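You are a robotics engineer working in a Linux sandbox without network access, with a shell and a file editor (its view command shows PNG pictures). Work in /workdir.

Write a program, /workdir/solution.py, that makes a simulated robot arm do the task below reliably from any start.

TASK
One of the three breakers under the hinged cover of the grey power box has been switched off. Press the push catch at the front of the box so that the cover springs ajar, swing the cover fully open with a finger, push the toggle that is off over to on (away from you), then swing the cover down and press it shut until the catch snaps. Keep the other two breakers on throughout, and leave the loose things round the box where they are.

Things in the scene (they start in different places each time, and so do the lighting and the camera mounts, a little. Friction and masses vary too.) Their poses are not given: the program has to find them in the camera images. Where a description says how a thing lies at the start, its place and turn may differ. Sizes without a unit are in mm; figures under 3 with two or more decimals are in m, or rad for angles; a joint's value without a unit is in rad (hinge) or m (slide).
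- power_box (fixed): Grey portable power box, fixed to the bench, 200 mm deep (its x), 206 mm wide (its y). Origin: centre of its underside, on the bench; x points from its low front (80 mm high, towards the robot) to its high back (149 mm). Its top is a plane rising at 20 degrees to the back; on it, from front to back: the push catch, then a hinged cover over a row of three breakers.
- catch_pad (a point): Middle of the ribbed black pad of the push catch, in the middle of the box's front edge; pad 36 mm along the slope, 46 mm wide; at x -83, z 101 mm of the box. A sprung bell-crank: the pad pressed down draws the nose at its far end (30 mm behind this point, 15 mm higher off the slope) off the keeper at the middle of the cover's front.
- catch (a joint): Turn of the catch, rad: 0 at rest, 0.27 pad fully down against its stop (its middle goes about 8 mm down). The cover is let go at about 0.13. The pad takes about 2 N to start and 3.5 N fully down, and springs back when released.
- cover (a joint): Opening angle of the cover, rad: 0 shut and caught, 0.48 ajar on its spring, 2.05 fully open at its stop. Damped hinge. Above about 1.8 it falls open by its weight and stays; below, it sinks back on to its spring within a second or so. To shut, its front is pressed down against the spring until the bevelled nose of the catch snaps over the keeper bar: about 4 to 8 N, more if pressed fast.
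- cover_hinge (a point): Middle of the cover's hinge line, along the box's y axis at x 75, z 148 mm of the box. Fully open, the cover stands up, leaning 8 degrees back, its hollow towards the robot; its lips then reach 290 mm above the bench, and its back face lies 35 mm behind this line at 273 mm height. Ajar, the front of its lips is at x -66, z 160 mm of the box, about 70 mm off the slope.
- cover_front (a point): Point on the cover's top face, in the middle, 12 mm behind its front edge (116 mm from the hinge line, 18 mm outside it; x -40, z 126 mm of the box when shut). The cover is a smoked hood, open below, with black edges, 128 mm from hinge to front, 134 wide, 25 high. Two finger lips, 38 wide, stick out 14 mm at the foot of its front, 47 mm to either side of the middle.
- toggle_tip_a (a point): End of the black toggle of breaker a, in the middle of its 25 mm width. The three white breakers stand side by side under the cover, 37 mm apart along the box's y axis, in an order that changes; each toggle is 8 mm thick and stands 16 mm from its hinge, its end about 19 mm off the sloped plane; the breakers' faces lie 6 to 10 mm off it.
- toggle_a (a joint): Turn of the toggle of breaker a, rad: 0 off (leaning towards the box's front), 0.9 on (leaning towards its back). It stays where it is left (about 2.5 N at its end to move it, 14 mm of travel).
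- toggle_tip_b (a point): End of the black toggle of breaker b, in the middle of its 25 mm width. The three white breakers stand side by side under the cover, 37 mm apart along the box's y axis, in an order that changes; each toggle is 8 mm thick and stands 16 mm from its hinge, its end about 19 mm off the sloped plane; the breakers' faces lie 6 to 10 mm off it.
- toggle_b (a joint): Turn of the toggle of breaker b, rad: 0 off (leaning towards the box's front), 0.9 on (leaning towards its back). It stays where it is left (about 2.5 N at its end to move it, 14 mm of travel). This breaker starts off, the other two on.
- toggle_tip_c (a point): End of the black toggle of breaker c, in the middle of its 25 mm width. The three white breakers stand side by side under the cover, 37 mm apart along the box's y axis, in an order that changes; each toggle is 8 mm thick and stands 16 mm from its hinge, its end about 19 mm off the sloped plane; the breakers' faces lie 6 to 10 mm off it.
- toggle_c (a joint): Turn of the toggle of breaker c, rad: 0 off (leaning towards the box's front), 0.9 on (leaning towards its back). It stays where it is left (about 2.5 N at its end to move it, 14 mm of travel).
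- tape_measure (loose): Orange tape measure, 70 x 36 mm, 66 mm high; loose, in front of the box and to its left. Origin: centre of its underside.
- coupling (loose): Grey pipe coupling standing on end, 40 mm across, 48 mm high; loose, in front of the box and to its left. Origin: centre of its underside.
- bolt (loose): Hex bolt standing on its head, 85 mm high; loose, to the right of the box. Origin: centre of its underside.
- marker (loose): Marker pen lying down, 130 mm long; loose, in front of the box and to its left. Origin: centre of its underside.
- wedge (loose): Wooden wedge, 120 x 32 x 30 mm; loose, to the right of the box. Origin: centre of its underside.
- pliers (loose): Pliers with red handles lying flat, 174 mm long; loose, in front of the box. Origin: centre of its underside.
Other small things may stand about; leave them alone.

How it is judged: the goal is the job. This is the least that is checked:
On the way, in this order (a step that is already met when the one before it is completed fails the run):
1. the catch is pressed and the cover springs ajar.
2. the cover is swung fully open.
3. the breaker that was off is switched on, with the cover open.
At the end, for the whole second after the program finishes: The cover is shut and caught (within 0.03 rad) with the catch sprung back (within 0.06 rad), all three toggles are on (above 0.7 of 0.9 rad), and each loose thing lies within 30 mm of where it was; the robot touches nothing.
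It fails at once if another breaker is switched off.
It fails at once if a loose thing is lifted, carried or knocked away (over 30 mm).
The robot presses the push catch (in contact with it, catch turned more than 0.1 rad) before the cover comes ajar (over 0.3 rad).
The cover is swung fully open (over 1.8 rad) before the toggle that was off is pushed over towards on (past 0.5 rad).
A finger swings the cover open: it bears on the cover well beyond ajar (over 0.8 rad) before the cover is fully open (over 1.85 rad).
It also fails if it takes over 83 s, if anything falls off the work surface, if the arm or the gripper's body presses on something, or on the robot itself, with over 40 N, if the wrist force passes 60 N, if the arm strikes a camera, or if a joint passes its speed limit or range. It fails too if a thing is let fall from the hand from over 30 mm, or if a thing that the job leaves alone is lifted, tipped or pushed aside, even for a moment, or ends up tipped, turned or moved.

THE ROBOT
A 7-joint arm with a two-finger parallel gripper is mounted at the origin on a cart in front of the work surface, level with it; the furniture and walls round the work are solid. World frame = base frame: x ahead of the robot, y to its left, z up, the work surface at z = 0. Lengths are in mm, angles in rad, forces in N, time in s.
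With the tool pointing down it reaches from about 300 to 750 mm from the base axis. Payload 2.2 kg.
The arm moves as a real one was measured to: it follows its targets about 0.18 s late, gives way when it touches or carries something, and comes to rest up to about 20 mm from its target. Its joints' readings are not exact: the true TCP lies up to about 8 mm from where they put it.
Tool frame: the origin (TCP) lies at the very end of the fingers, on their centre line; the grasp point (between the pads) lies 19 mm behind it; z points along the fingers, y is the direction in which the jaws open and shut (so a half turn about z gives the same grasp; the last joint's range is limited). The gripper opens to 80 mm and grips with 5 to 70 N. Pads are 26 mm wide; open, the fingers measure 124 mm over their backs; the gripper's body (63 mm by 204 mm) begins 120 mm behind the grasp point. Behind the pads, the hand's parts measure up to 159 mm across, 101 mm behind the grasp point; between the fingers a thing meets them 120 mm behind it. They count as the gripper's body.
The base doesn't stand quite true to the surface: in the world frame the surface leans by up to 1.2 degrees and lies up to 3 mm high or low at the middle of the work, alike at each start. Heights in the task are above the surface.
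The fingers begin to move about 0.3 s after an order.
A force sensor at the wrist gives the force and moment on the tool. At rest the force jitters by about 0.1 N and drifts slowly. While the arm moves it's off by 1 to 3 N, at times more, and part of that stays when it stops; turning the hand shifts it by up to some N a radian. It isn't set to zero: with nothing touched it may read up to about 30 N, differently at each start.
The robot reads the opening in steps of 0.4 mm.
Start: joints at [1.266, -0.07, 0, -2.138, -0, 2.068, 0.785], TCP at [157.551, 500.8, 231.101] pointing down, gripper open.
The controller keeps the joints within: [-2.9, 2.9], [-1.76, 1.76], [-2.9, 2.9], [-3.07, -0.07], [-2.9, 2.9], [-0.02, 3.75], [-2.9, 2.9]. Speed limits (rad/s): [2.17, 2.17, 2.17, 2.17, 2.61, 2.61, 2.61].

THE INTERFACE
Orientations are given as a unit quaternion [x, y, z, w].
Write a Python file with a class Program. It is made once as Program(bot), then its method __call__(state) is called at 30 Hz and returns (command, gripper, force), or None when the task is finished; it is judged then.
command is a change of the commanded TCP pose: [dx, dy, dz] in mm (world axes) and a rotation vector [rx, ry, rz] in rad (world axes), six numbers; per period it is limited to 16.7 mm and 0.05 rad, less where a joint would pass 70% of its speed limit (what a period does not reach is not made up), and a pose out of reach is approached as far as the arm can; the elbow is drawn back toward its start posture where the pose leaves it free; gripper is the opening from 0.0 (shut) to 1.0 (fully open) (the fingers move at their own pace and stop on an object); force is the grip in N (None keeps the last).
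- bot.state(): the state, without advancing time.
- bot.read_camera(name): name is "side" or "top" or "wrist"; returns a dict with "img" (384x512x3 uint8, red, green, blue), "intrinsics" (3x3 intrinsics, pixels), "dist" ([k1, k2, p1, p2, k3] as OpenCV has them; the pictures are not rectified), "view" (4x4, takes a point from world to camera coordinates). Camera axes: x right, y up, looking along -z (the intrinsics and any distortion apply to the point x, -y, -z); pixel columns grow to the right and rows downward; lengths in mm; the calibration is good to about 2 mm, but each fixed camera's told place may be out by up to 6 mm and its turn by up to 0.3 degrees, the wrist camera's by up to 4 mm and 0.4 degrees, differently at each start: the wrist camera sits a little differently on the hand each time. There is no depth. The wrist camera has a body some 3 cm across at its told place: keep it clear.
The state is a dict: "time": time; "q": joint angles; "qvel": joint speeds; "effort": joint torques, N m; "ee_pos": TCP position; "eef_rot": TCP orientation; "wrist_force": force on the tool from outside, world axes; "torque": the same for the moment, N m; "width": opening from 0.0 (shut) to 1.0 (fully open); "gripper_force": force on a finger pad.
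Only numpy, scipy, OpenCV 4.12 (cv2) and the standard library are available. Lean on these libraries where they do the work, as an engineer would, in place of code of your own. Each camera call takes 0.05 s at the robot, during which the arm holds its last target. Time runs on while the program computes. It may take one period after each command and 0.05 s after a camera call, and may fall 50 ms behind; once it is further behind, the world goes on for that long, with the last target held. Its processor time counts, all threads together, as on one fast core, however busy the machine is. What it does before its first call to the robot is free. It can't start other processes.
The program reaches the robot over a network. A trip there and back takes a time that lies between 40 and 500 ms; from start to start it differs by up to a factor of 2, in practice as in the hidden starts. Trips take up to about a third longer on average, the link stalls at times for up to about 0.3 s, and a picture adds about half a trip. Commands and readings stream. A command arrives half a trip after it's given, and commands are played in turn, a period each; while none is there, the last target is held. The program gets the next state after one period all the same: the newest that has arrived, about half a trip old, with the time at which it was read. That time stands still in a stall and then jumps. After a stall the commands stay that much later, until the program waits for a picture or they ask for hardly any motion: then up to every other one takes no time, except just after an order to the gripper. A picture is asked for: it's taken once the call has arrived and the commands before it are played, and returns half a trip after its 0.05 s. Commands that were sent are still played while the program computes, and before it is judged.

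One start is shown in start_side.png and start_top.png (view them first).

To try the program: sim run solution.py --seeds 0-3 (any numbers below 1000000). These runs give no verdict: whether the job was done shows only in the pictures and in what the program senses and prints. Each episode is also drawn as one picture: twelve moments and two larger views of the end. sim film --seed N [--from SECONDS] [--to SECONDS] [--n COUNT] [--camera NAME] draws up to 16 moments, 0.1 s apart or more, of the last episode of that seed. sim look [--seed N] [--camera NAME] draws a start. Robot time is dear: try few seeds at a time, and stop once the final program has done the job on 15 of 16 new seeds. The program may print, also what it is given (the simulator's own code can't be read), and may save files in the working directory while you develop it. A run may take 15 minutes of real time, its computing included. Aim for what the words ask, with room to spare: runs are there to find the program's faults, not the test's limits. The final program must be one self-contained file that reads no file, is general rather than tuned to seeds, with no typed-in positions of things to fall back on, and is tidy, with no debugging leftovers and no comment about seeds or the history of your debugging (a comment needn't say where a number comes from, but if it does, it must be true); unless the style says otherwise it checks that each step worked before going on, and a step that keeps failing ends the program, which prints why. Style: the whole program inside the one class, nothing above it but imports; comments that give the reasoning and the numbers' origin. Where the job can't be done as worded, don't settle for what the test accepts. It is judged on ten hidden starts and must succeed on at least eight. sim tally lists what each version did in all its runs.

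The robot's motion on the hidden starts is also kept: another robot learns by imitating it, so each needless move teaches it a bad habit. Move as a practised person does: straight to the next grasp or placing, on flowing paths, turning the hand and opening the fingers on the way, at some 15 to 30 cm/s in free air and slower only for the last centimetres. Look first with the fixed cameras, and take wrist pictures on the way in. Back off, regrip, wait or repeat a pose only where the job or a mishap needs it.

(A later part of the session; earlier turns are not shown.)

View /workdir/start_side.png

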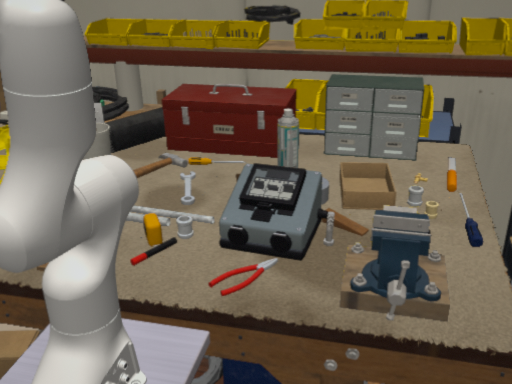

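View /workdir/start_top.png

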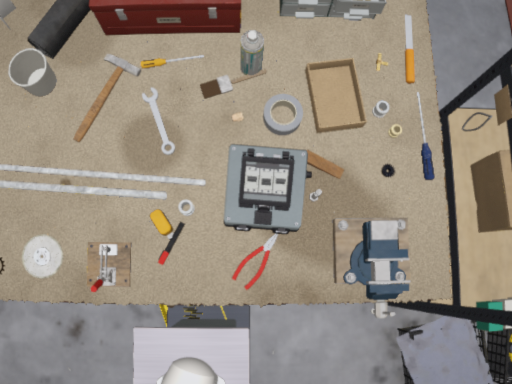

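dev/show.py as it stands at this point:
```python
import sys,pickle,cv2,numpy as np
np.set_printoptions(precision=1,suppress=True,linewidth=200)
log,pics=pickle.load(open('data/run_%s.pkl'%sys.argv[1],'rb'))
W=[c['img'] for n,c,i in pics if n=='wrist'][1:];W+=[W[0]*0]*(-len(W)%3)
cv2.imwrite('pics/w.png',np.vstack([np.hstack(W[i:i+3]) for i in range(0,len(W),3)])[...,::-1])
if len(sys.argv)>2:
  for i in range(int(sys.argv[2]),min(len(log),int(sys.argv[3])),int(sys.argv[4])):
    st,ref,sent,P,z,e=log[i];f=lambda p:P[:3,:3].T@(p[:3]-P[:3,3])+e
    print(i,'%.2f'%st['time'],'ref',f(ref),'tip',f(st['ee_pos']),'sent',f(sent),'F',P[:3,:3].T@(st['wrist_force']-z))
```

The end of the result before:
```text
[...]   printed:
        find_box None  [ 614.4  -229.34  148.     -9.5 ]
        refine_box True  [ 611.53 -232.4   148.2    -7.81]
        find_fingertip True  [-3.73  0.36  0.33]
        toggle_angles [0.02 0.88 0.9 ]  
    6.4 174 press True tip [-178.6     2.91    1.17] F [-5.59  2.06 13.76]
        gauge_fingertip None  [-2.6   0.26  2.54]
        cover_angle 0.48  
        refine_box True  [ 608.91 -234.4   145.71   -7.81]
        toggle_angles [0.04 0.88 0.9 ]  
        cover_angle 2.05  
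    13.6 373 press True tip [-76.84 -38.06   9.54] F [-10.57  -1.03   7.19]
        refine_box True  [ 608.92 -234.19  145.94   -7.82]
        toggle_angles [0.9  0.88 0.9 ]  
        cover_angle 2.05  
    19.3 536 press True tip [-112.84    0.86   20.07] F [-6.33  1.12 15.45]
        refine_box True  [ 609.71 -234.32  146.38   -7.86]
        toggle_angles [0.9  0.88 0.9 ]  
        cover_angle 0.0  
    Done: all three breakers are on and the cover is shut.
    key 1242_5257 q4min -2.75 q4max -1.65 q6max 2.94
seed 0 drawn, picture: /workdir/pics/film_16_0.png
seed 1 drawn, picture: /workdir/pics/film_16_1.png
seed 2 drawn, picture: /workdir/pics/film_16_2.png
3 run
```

```bash
cd /workdir; python3 dev/show.py 1242_5257 100 900 3; sim film --seed 2 --from 7 --to 19.5 --n 16 --camera side
```

View /workdir/pics/film_16_2.png

```text
100 3.74 ref [-125.1   56.3   85.3] tip [-135.7   75.2   90.1] sent [-121.7   50.9   82.3] F [-0.1 -1.6 -0.2]
103 3.84 ref [-125.3   62.3   83.8] tip [-135.    70.6   84.9] sent [-122.4   58.6   81.6] F [-0.7  0.1  1. ]
106 4.16 ref [-127.9   59.    83.3] tip [-129.9   62.6   82.6] sent [-127.6   52.1   81. ] F [-0.9  0.4  1. ]
109 4.26 ref [-133.6   51.7   81.8] tip [-129.    64.2   82.8] sent [-136.2   40.3   78.2] F [0.1 0.8 0.6]
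112 4.35 ref [-142.2   40.6   78.1] tip [-129.1   63.6   82.8] sent [-146.9   25.9   71.9] F [-0.2  1.3  0.4]
115 4.46 ref [-151.5   28.8   71.7] tip [-130.5   57.9   82.6] sent [-155.7   14.7   62.9] F [-0.3  1.8  1.1]
118 4.56 ref [-159.9   18.1   62.6] tip [-135.2   47.2   81.2] sent [-163.4    5.7   50.6] F [0.6 1.6 0.6]
121 4.66 ref [-166.4    9.6   51.1] tip [-143.9   33.7   77.3] sent [-167.6    1.2   37.9] F [-0.1  0.7  1.5]
124 4.76 ref [-169.8    4.9   41.2] tip [-153.3   20.7   70.3] sent [-168.7    0.7   29.6] F [-0.3  0.2  1. ]
127 4.86 ref [-172.     2.2   32.2] tip [-161.8   11.1   60.3] sent [-170.2    0.1   19.4] F [-0.4 -0.2  0.1]
130 4.96 ref [-173.5    0.6   23.4] tip [-167.9    6.    48.5] sent [-170.3    0.2   12.6] F [-1.8 -0.5  0. ]
133 5.06 ref [-174.   -0.   19.] tip [-171.3    4.3   37.4] sent [-169.8    0.3   12.4] F [-1.   0.4  0.2]
136 5.15 ref [-174.   -0.   17.] tip [-173.1    3.    28. ] sent [-169.2    0.3   11.5] F [-0.7 -0.2  0.4]
139 5.25 ref [-174.    0.   15.] tip [-175.2    3.    19.2] sent [-168.9   -0.2    9.8] F [-0.4  0.5 -0.2]
142 5.36 ref [-174.   -0.   13.] tip [-176.7    4.5   13.8] sent [-168.2   -1.1    8.8] F [-0.9  0.7  0.3]
145 5.46 ref [-174.   -0.   11.] tip [-176.8    5.9   12.1] sent [-167.6   -2.2    7.6] F [-0.6  0.8  0.3]
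148 5.56 ref [-174.   -0.    9.] tip [-176.4    6.1   11.9] sent [-167.2   -3.3    5.9] F [-0.7  0.8  1. ]
151 5.65 ref [-174.    0.    7.] tip [-176.2    5.4   11.9] sent [-166.9   -4.2    3.8] F [-0.7  0.8  0.5]
154 5.76 ref [-174.   -0.    5.] tip [-175.9    4.1   11.6] sent [-166.7   -4.7    1.5] F [-0.3  0.4  1. ]
157 5.86 ref [-174.   -0.    3.] tip [-175.5    3.1   10.7] sent [-166.5   -5.    -1. ] F [-1.3  1.   3.5]
160 5.96 ref [-174.   -0.    1.] tip [-175.9    3.1    9.6] sent [-166.2   -5.4   -3.6] F [-2.   1.4  3.9]
163 6.06 ref [-174.    0.   -1.] tip [-176.4    3.     8.4] sent [-165.7   -5.9   -6.3] F [-2.2  1.   4.6]
166 6.16 ref [-174.   -0.   -3.] tip [-177.1    3.     6.8] sent [-165.2   -6.4   -9. ] F [-2.6  1.5  4.8]
169 6.26 ref [-174.   -0.   -5.] tip [-177.8    2.9    4.7] sent [-164.5   -6.8  -11.6] F [-2.7  0.8  5.2]
172 6.36 ref [-174.    0.   -7.] tip [-178.6    2.9    2.3] sent [-163.6   -7.3  -14.2] F [-3.9  1.5  5.5]
175 6.46 ref [-177.5    2.7    4.7] tip [-177.3    2.8    3.3] sent [-166.8   -4.1    0.2] F [-7.1  2.2 14.8]
178 6.56 ref [-177.2    2.9   10.6] tip [-177.2    2.7    3.4] sent [-168.8   -1.4   15.7] F [-7.5  2.5 14. ]
181 6.66 ref [-176.5    4.2   19.9] tip [-177.3    2.6    3.3] sent [-168.3    2.4   26.9] F [-7.   3.  15.1]
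184 6.76 ref [-175.3    9.6   26. ] tip [-177.2    2.5    4.2] sent [-166.8   13.2   27.5] F [-5.1  2.5  6.8]
187 6.86 ref [-173.6   17.7   27.7] tip [-174.6    1.6    7.9] sent [-165.1   22.3   27.9] F [-2.7  1.7  3.8]
190 6.96 ref [-171.4   26.    28.1] tip [-169.8    2.4   14.9] sent [-164.2   31.3   27.9] F [-0.1 -0.1  0.9]
193 7.05 ref [-169.    34.3   27.8] tip [-165.4    7.2   20.3] sent [-163.6   39.8   27.4] F [-0.1  0.1  1.1]
196 7.15 ref [-166.8   40.8   27.3] tip [-163.    15.2   22.9] sent [-164.6   42.9   27.4] F [0.6 0.6 1.2]
199 7.26 ref [-166.   43.   27.] tip [-162.8   24.5   23.1] sent [-166.4   41.6   28.2] F [-0.4  0.3  0.9]
202 7.58 ref [-163.8   43.    25.4] tip [-168.1   40.4   21.3] sent [-158.7   41.2   24.8] F [ 0.2 -0.7  0.2]
205 7.67 ref [-157.1   43.    21.3] tip [-167.9   40.5   22.1] sent [-146.9   41.    19.6] F [ 0.4 -0.4  0.2]
208 7.78 ref [-148.3   43.    16.9] tip [-167.3   40.4   22.6] sent [-137.3   41.1   16.5] F [ 0.  -0.  -0.2]
211 7.88 ref [-140.   43.   16.] tip [-165.5   40.1   23.1] sent [-131.4   41.5   26.9] F [-0.4 -1.3  0.1]
214 7.97 ref [-134.3   43.    27.5] tip [-159.6   41.9   23.9] sent [-125.3   41.6   43.9] F [-0.3 -0.8  0.8]
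217 8.07 ref [-127.8   43.    39.5] tip [-151.1   43.9   23.7] sent [-117.7   41.3   52.7] F [-0.2  0.   0.9]
220 8.17 ref [-117.9   43.    51.9] tip [-142.5   44.3   25.7] sent [-103.6   40.9   65.8] F [ 0.3 -1.  -0.2]
223 8.28 ref [-106.1   43.    63.8] tip [-139.4   44.1   30.3] sent [-89.9  40.6  76.5] F [-3.4  0.3  0.1]
226 8.38 ref [-92.9  43.   74.2] tip [-135.    44.2   37.9] sent [-74.7  40.4  85.1] F [-7.  -0.3  2.1]
229 8.47 ref [-78.6  43.   83. ] tip [-127.4   44.    49.2] sent [-58.3  40.3  91.6] F [-7.2 -1.   4.6]
232 8.57 ref [-63.3  43.   90. ] tip [-114.6   43.7   63.1] sent [-41.3  40.2  96.1] F [-3.8 -1.1 -0.3]
235 8.68 ref [-47.3  43.   95.2] tip [-94.3  43.5  77.1] sent [-24.3  40.2  98.7] F [-1.3 -0.4  1. ]
238 8.78 ref [-30.8  43.   98.5] tip [-73.9  44.3  89.6] sent [-7.3 39.9 99.3] F [-0.1 -1.3  0.2]
241 8.88 ref [-14.1  43.   99.7] tip [-55.7  45.6  98.7] sent [ 9.9 39.4 97. ] F [-0.1 -0.9  0. ]
244 8.97 ref [ 2.7 43.  99.1] tip [-38.8  46.3 103.7] sent [26.6 38.7 92.6] F [-0.  -1.   0.7]
247 9.07 ref [17.6 43.  96.6] tip [-22.3  46.1 105.2] sent [37.1 38.2 88.1] F [-0.8 -0.7  1.2]
250 9.18 ref [27.3 43.  94.3] tip [ -5.7  45.6 104.1] sent [41.2 37.8 85.5] F [-0.4 -0.1  0.4]
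253 9.28 ref [31.5 43.  93.1] tip [ 10.7  44.9 100.3] sent [40.1 37.5 85.1] F [ 0.6 -0.6  0.2]
256 9.38 ref [30.7 42.3 92.9] tip [24.3 43.8 94.2] sent [34.4 35.2 85.6] F [ 1.2 -0.4  0.7]
259 9.47 ref [25.4 39.3 92.5] tip [32.4 42.5 87.6] sent [23.  29.5 86.4] F [ 1.5 -0.3 -0.2]
262 9.57 ref [15.3 33.6 91.7] tip [34.6 41.2 82.9] sent [ 6.5 21.4 87.7] F [ 1.1 -0.7 -0.3]
265 9.62 ref [ 0.6 25.1 90.5] tip [34.1 40.5 81.9] sent [-13.8  10.6  87.8] F [-0.1 -0.2 -0.5]
268 9.78 ref [-18.7  14.1  89. ] tip [28.9 33.5 80.7] sent [-38.3  -2.1  87.4] F [ 0.7 -0.7  0. ]
271 9.88 ref [-42.    0.7  87.2] tip [23.1 27.2 79.9] sent [-64.6 -14.9  87.5] F [ 0.  -0.9 -0.3]
274 9.97 ref [-64.4 -12.1  85.4] tip [16.  22.4 79.3] sent [-84.6 -24.   88. ] F [ 2.1 -0.7  0.6]
277 10.07 ref [-82.2 -22.2  84. ] tip [ 1.9 14.9 78.5] sent [-98.8 -30.4  88.8] F [ 1.4 -0.3  0.2]
280 10.18 ref [-95.4 -29.8  83. ] tip [-19.4   2.4  77.7] sent [-108.4  -34.1   89.8] F [ 1.  -0.1  0.4]
283 10.27 ref [-103.9  -34.6   82.3] tip [-42.6 -11.2  77.6] sent [-113.3  -35.    90.8] F [ 0.9 -1.6  0.1]
286 10.38 ref [-107.7  -36.8   82. ] tip [-68.2 -24.7  78.7] sent [-113.4  -33.4   91.5] F [-0.8 -1.7  0.7]
289 10.81 ref [-105.5  -35.2   81.8] tip [-104.3  -31.1   86.3] sent [-109.7  -31.6   87.3] F [0.  0.3 0.1]
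292 10.91 ref [-106.6  -35.5   75.8] tip [-104.2  -30.4   86.9] sent [-110.5  -33.7   74.3] F [ 0.2 -0.3 -0.1]
295 11.01 ref [-108.   -36.    64.3] tip [-104.3  -30.1   86.8] sent [-111.2  -35.1   56.5] F [ 0.5 -0.4  0.2]
298 11.10 ref [-108.6  -36.6   48.2] tip [-105.8  -29.6   85.8] sent [-110.3  -36.3   38.4] F [0.1 0.2 0.8]
301 11.20 ref [-108.2  -36.9   35.1] tip [-109.5  -29.1   81.3] sent [-108.5  -37.5   30.3] F [0.2 0.6 1.5]
304 11.31 ref [-107.9  -37.    27.4] tip [-112.6  -30.6   69.1] sent [-107.2  -38.4   27.3] F [-0.1 -0.5  1.4]
307 11.41 ref [-107.6  -37.    22.4] tip [-115.3  -32.    52.3] sent [-105.5  -38.9   22.8] F [ 0.8 -0.4  0.4]
310 11.51 ref [-107.1  -37.    17.5] tip [-118.2  -32.4   36.9] sent [-102.4  -39.5   18. ] F [-0.3  0.4 -1. ]
313 11.61 ref [-105.6  -37.    12.8] tip [-118.8  -32.8   27.5] sent [-97.4 -40.2  14.4] F [-0.4  0.5 -0.8]
316 11.71 ref [-103.5  -37.    10.4] tip [-117.   -33.6   23.1] sent [-94.2 -40.7  14.4] F [ 0.2  0.1 -0.1]
319 11.81 ref [-101.5  -37.     8.9] tip [-113.7  -34.3   20.8] sent [-91.2 -41.   12.8] F [ 0.3 -0.1  0.2]
322 11.91 ref [-99.4 -37.    7.6] tip [-109.3  -35.1   19.2] sent [-88.7 -41.2  11.2] F [0.3 0.2 0.1]
325 12.01 ref [-97.1 -37.    6.9] tip [-104.8  -36.    17.9] sent [-86.3 -41.2  10.7] F [ 0.3 -0.1  0.3]
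328 12.11 ref [-94.6 -37.    6.9] tip [-101.1  -36.7   16.6] sent [-84.2 -41.2   9.5] F [-0.2  0.3 -0.3]
331 12.21 ref [-92.1 -37.    6.9] tip [-98.2 -37.1  15.1] sent [-82.1 -41.1   8.3] F [ 0.4 -0.2 -0.3]
334 12.31 ref [-89.6 -37.    6.9] tip [-95.8 -37.5  13.6] sent [-79.8 -40.9   7.3] F [ 0.4  0.  -0.2]
337 12.40 ref [-87.1 -37.    6.9] tip [-93.6 -37.7  12.6] sent [-77.2 -40.8   6.5] F [0.1 0.2 0.3]
340 12.51 ref [-84.6 -37.    6.9] tip [-91.1 -37.7  11.4] sent [-74.7 -40.6   5.9] F [ 0.3 -0.2 -0.2]
343 12.61 ref [-82.1 -37.    6.9] tip [-88.8 -37.7  10.4] sent [-72.2 -40.5   5.5] F [-1.2 -0.4  0.8]
346 12.71 ref [-79.6 -37.    6.9] tip [-88.7 -37.9   9.3] sent [-69.3 -40.3   5.3] F [-2.5  0.1  2.1]
349 12.81 ref [-77.1 -37.    6.9] tip [-88.5 -37.9   8.5] sent [-65.9 -40.2   5.2] F [-4.   0.1  3.2]
352 12.91 ref [-74.6 -37.    6.9] tip [-88.4 -37.9   8.2] sent [-62.2 -40.    5.1] F [-4.9  0.1  3.5]
355 13.01 ref [-72.1 -37.    6.9] tip [-88.1 -37.9   8.4] sent [-58.2 -39.9   4.8] F [-5.7  0.1  3.8]
358 13.09 ref [-69.6 -37.    6.9] tip [-87.2 -37.9   8.8] sent [-54.  -39.7   4.5] F [-5.9 -0.   4.2]
361 13.21 ref [-67.1 -37.    6.9] tip [-82.9 -37.9   9.5] sent [-50.2 -39.6   4. ] F [-4.6 -0.3  2.9]
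364 13.31 ref [-64.6 -37.    6.9] tip [-77.6 -38.    9.7] sent [-47.1 -39.4   3.4] F [-4.5 -0.   2.9]
367 13.41 ref [-62.1 -37.    6.9] tip [-77.1 -38.2   9.4] sent [-43.7 -39.3   3.1] F [-8.2  0.2  6.8]
370 13.51 ref [-59.6 -37.    6.9] tip [-77.  -38.1   9.5] sent [-39.5 -39.1   2.6] F [-9.1 -0.4  6.5]
373 13.61 ref [-77.  -38.1   9.9] tip [-76.8 -38.1   9.5] sent [-49.  -39.9   6.8] F [-10.6  -1.    7.2]
376 13.71 ref [-78.9 -38.   13.8] tip [-76.7 -38.1   9.5] sent [-68.7 -41.   18.5] F [-11.9  -1.    8.3]
379 13.81 ref [-82.8 -37.5  22. ] tip [-76.6 -38.2   9.6] sent [-77.9 -40.2  30. ] F [-12.1  -0.9   8.6]
382 13.91 ref [-86.9 -36.3  31.5] tip [-77.5 -38.5   9.7] sent [-83.8 -37.8  42.4] F [-5.6  1.3  5.6]
385 14.01 ref [-92.4 -33.3  45.1] tip [-78.1 -38.8  11.6] sent [-90.9 -32.5  59.8] F [-1.2 -0.2 -0.8]
388 14.11 ref [-98.1 -28.3  59.8] tip [-77.5 -39.7  17.3] sent [-96.5 -25.8  73.3] F [ 1.1 -0.1 -0.9]
391 14.20 ref [-102.1  -23.2   71.1] tip [-77.9 -39.6  26.6] sent [-99.9 -21.1  79.6] F [ 0.3 -0.3 -0.5]
394 14.31 ref [-104.3  -19.7   77.9] tip [-79.8 -37.4  42.2] sent [-102.5  -19.1   80.9] F [ 0.8  0.5 -1.2]
397 14.40 ref [-105.   -18.5   80. ] tip [-82.8 -33.   56.8] sent [-104.3  -19.7   77.9] F [ 0.4 -0.6 -0.3]
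400 14.73 ref [-103.2  -18.2   81.7] tip [-100.1  -19.8   77.4] sent [-98.4 -18.8  83.3] F [-0.4 -0.6 -0.6]
403 14.83 ref [-97.3 -16.7  87.2] tip [-102.9  -19.    75.9] sent [-87.9 -16.7  93. ] F [-0.6 -1.2 -1. ]
406 14.93 ref [-87.2 -14.4  95.9] tip [-103.3  -18.8   75.6] sent [-72.9 -14.  105.1] F [-0.1 -1.1 -1.3]
409 15.03 ref [-72.3 -11.5 107.3] tip [-101.2  -18.    76.7] sent [-53.1 -10.9 118.8] F [-1.1 -1.6 -1.5]
412 15.13 ref [-52.   -8.2 120.3] tip [-94.1 -15.3  82.2] sent [-27.8  -7.6 133.9] F [-0.9 -1.  -1.4]
415 15.23 ref [-27.4  -4.9 132.8] tip [-81.3 -11.7  93.3] sent [ -1.7  -5.  145.2] F [-0.4 -1.2 -1.7]
418 15.33 ref [ -1.6  -1.9 142.8] tip [-63.6  -7.7 110. ] sent [ 25.1  -2.7 152.9] F [-0.9 -0.5 -1. ]
421 15.43 ref [ 24.7   0.7 150.5] tip [-41.8  -3.7 130.2] sent [ 52.   -2.8 157.5] F [-0.4 -1.1 -0.3]
424 15.53 ref [ 48.9   0.3 155.1] tip [-17.   -0.1 148.3] sent [ 73.1  -5.3 153.1] F [-0.7 -1.3 -0.4]
427 15.63 ref [ 68.1   0.  151.2] tip [  8.9   2.9 160.4] sent [ 89.9  -5.6 137. ] F [-0.2 -0.7  0.3]
430 15.73 ref [ 86.8   0.  140.9] tip [ 34.5   4.1 166. ] sent [106.6  -6.5 120.9] F [1. 0. 1.]
433 15.83 ref [100.    0.  130.1] tip [ 57.3   2.5 162.9] sent [111.7  -7.1 107.8] F [ 0.7 -0.7  1.2]
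436 15.93 ref [105.9  -0.  116.3] tip [ 76.3   0.2 149.9] sent [110.2  -6.9  87.9] F [ 1.3 -0.7 -0.1]
439 16.03 ref [106.2  -0.  101.5] tip [ 91.2  -1.5 131.3] sent [105.2  -6.2  78.4] F [ 1.3 -1.8 -0.6]
442 16.12 ref [101.3   0.   90.4] tip [ 98.2  -2.1 113. ] sent [96.  -5.6 68.6] F [ 0.8 -1.1 -1.4]
445 16.23 ref [93.7  0.  81.3] tip [99.6 -2.5 91.9] sent [87.5 -5.3 67.9] F [ 1.7 -1.6 -1.8]
448 16.33 ref [84.8 -0.  83.9] tip [98.1 -2.9 76.6] sent [74.4 -4.8 82.2] F [ 0.7 -0.7 -1.7]
451 16.43 ref [71.6 -0.  90.6] tip [95.8 -3.4 66.7] sent [56.6 -4.  95.9] F [ 0.5 -0.8 -1.8]
454 16.53 ref [56.8 -0.  98.7] tip [91.2 -3.  62.1] sent [ 42.2  -3.6 110.4] F [ 0.3 -1.4 -2.3]
457 16.63 ref [ 41.8   0.  106.3] tip [84.2 -2.1 65.6] sent [ 26.4  -3.3 118.8] F [ 0.5 -0.8 -2.2]
460 16.73 ref [ 25.6   0.  111.1] tip [74.2 -2.  77.3] sent [ 10.7  -3.1 123.8] F [-0.2 -1.8 -1.5]
463 16.79 ref [  8.9  -0.  113.9] tip [67.1 -2.3 86.8] sent [ -6.3  -2.8 123. ] F [-0.1 -1.3 -1.7]
466 16.79 ref [ -7.9  -0.  113.7] tip [67.1 -2.3 86.8] sent [-23.1  -2.8 120.7] F [-0.1 -1.3 -1.7]
469 17.03 ref [-24.6   0.  111. ] tip [ 30.1  -2.5 119.7] sent [-40.7  -2.3 110.8] F [-0.1 -1.6 -0.9]
472 17.12 ref [-40.7   0.  105.9] tip [ 19.1  -1.5 123.9] sent [-56.5  -2.2 100. ] F [-0.6 -0.8 -0.7]
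475 17.23 ref [-55.8  -0.   98.4] tip [  6.9  -0.9 122.7] sent [-70.9  -2.1  88.1] F [ 0.9 -0.1 -0.6]
478 17.32 ref [-69.7   0.   88.8] tip [ -5.7  -1.5 118.4] sent [-83.4  -1.9  75.6] F [ 0.7 -0.3 -0.1]
481 17.43 ref [-81.7   0.   77.8] tip [-22.1  -2.4 111. ] sent [-92.5  -1.4  65.1] F [ 0.4 -0.5 -0.7]
484 17.53 ref [-88.6  -0.   68.4] tip [-41.1  -2.5 100. ] sent [-95.   -1.   58.4] F [ 0.4 -0.5 -0.3]
487 17.62 ref [-93.5  -0.1  59.7] tip [-56.5  -2.2  89.2] sent [-100.4   -0.7   50.6] F [ 0.2 -1.5 -0.2]
490 17.73 ref [-98.2  -0.1  51. ] tip [-73.1  -1.5  75.4] sent [-105.5   -0.5   42.4] F [-0.7 -1.4 -1.5]
493 17.83 ref [-102.4   -0.1   42. ] tip [-85.9  -0.4  64.1] sent [-109.5   -0.5   33.3] F [-0.3 -0.7 -1.5]
496 17.93 ref [-106.    -0.    33.4] tip [-92.7   0.3  57.6] sent [-111.6   -0.6   26.6] F [-0.4 -1.5 -1. ]
499 18.03 ref [-107.6    0.    29. ] tip [-97.2   0.9  53.2] sent [-111.3   -0.9   25.9] F [ 0.9 -1.7  0.3]
502 18.13 ref [-107.8    0.    27. ] tip [-101.4    1.4   48.6] sent [-110.1   -1.2   24. ] F [ 1.2 -0.7  0.2]
505 18.23 ref [-107.9    0.    25. ] tip [-105.6    1.6   42.5] sent [-109.5   -1.6   21.4] F [ 1.4 -0.9 -0. ]
508 18.33 ref [-108.1    0.    23. ] tip [-109.4    1.6   35.5] sent [-109.    -1.8   18.8] F [ 0.8 -0.9 -0.7]
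511 18.43 ref [-108.2    0.    21. ] tip [-111.7    1.4   30.5] sent [-108.2   -2.1   16.5] F [ 0.8 -0.6 -0. ]
514 18.53 ref [-108.3    0.    19. ] tip [-112.2    1.2   28.2] sent [-107.4   -2.2   14.2] F [-0.3  0.6  2.7]
517 18.63 ref [-108.5    0.    17. ] tip [-112.3    1.4   28. ] sent [-106.8   -2.5   11.3] F [-0.4 -0.1  2.6]
520 18.73 ref [-108.6    0.    15. ] tip [-112.3    1.4   27.9] sent [-106.3   -2.7    8.1] F [-0.6 -0.2  4. ]
523 18.83 ref [-108.7    0.    13. ] tip [-112.3    1.3   27.4] sent [-105.8   -2.9    4.6] F [-0.7  0.1  4.8]
526 18.93 ref [-108.9    0.    11. ] tip [-112.5    1.3   26.5] sent [-105.3   -3.1    0.9] F [-1.1  0.7  5.6]
529 18.97 ref [-109.    0.    9.] tip [-112.6    1.3   26. ] sent [-105.    -3.2   -2.3] F [-1.2  1.3  6.3]
532 18.97 ref [-109.1    0.     7. ] tip [-112.6    1.3   26. ] sent [-105.1   -3.2   -4.3] F [-1.2  1.3  6.3]
535 19.23 ref [-109.3    0.     5. ] tip [-112.9    0.8   19.7] sent [-104.5   -3.3   -7.4] F [-6.8  2.2 22.1]
538 19.33 ref [-113.     0.8   22.6] tip [-112.9    0.9   20. ] sent [-111.    -1.8   18.4] F [-6.   1.2 15.4]
541 19.43 ref [-113.5    0.7   30.5] tip [-112.9    0.9   20. ] sent [-113.5   -1.5   36.8] F [-5.8  1.  16.1]
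544 19.53 ref [-114.4    0.6   43.6] tip [-112.9    0.9   19.9] sent [-115.1   -1.6   56.4] F [-5.7  0.8 17. ]
547 19.62 ref [-115.4    0.4   60. ] tip [-113.     1.    19.8] sent [-116.3   -1.8   74.5] F [-6.   0.4 18.2]
550 19.73 ref [-116.5    0.3   76.5] tip [-112.9    0.9   20.8] sent [-117.4   -2.    90.5] F [-3.1 -0.5  4.7]
553 19.83 ref [-117.3    0.1   89.6] tip [-111.4    0.7   23.2] sent [-118.3   -2.    99. ] F [-0.1 -1.3 -2. ]
556 19.93 ref [-117.8    0.    97.4] tip [-109.5    0.2   30.7] sent [-119.4   -1.9  102.2] F [ 0.  -1.  -2.7]
559 20.03 ref [-118.   -0.  100.] tip [-108.2   -0.3   45.6] sent [-120.6   -1.7  100.3] F [-0.1 -1.2 -1.1]
562 20.13 ref [-118.   -0.  100.] tip [-107.3   -0.6   65.1] sent [-122.3   -1.5  100.6] F [ 0.4 -1.2 -1.1]
picture: /workdir/pics/part_0_2.png
```

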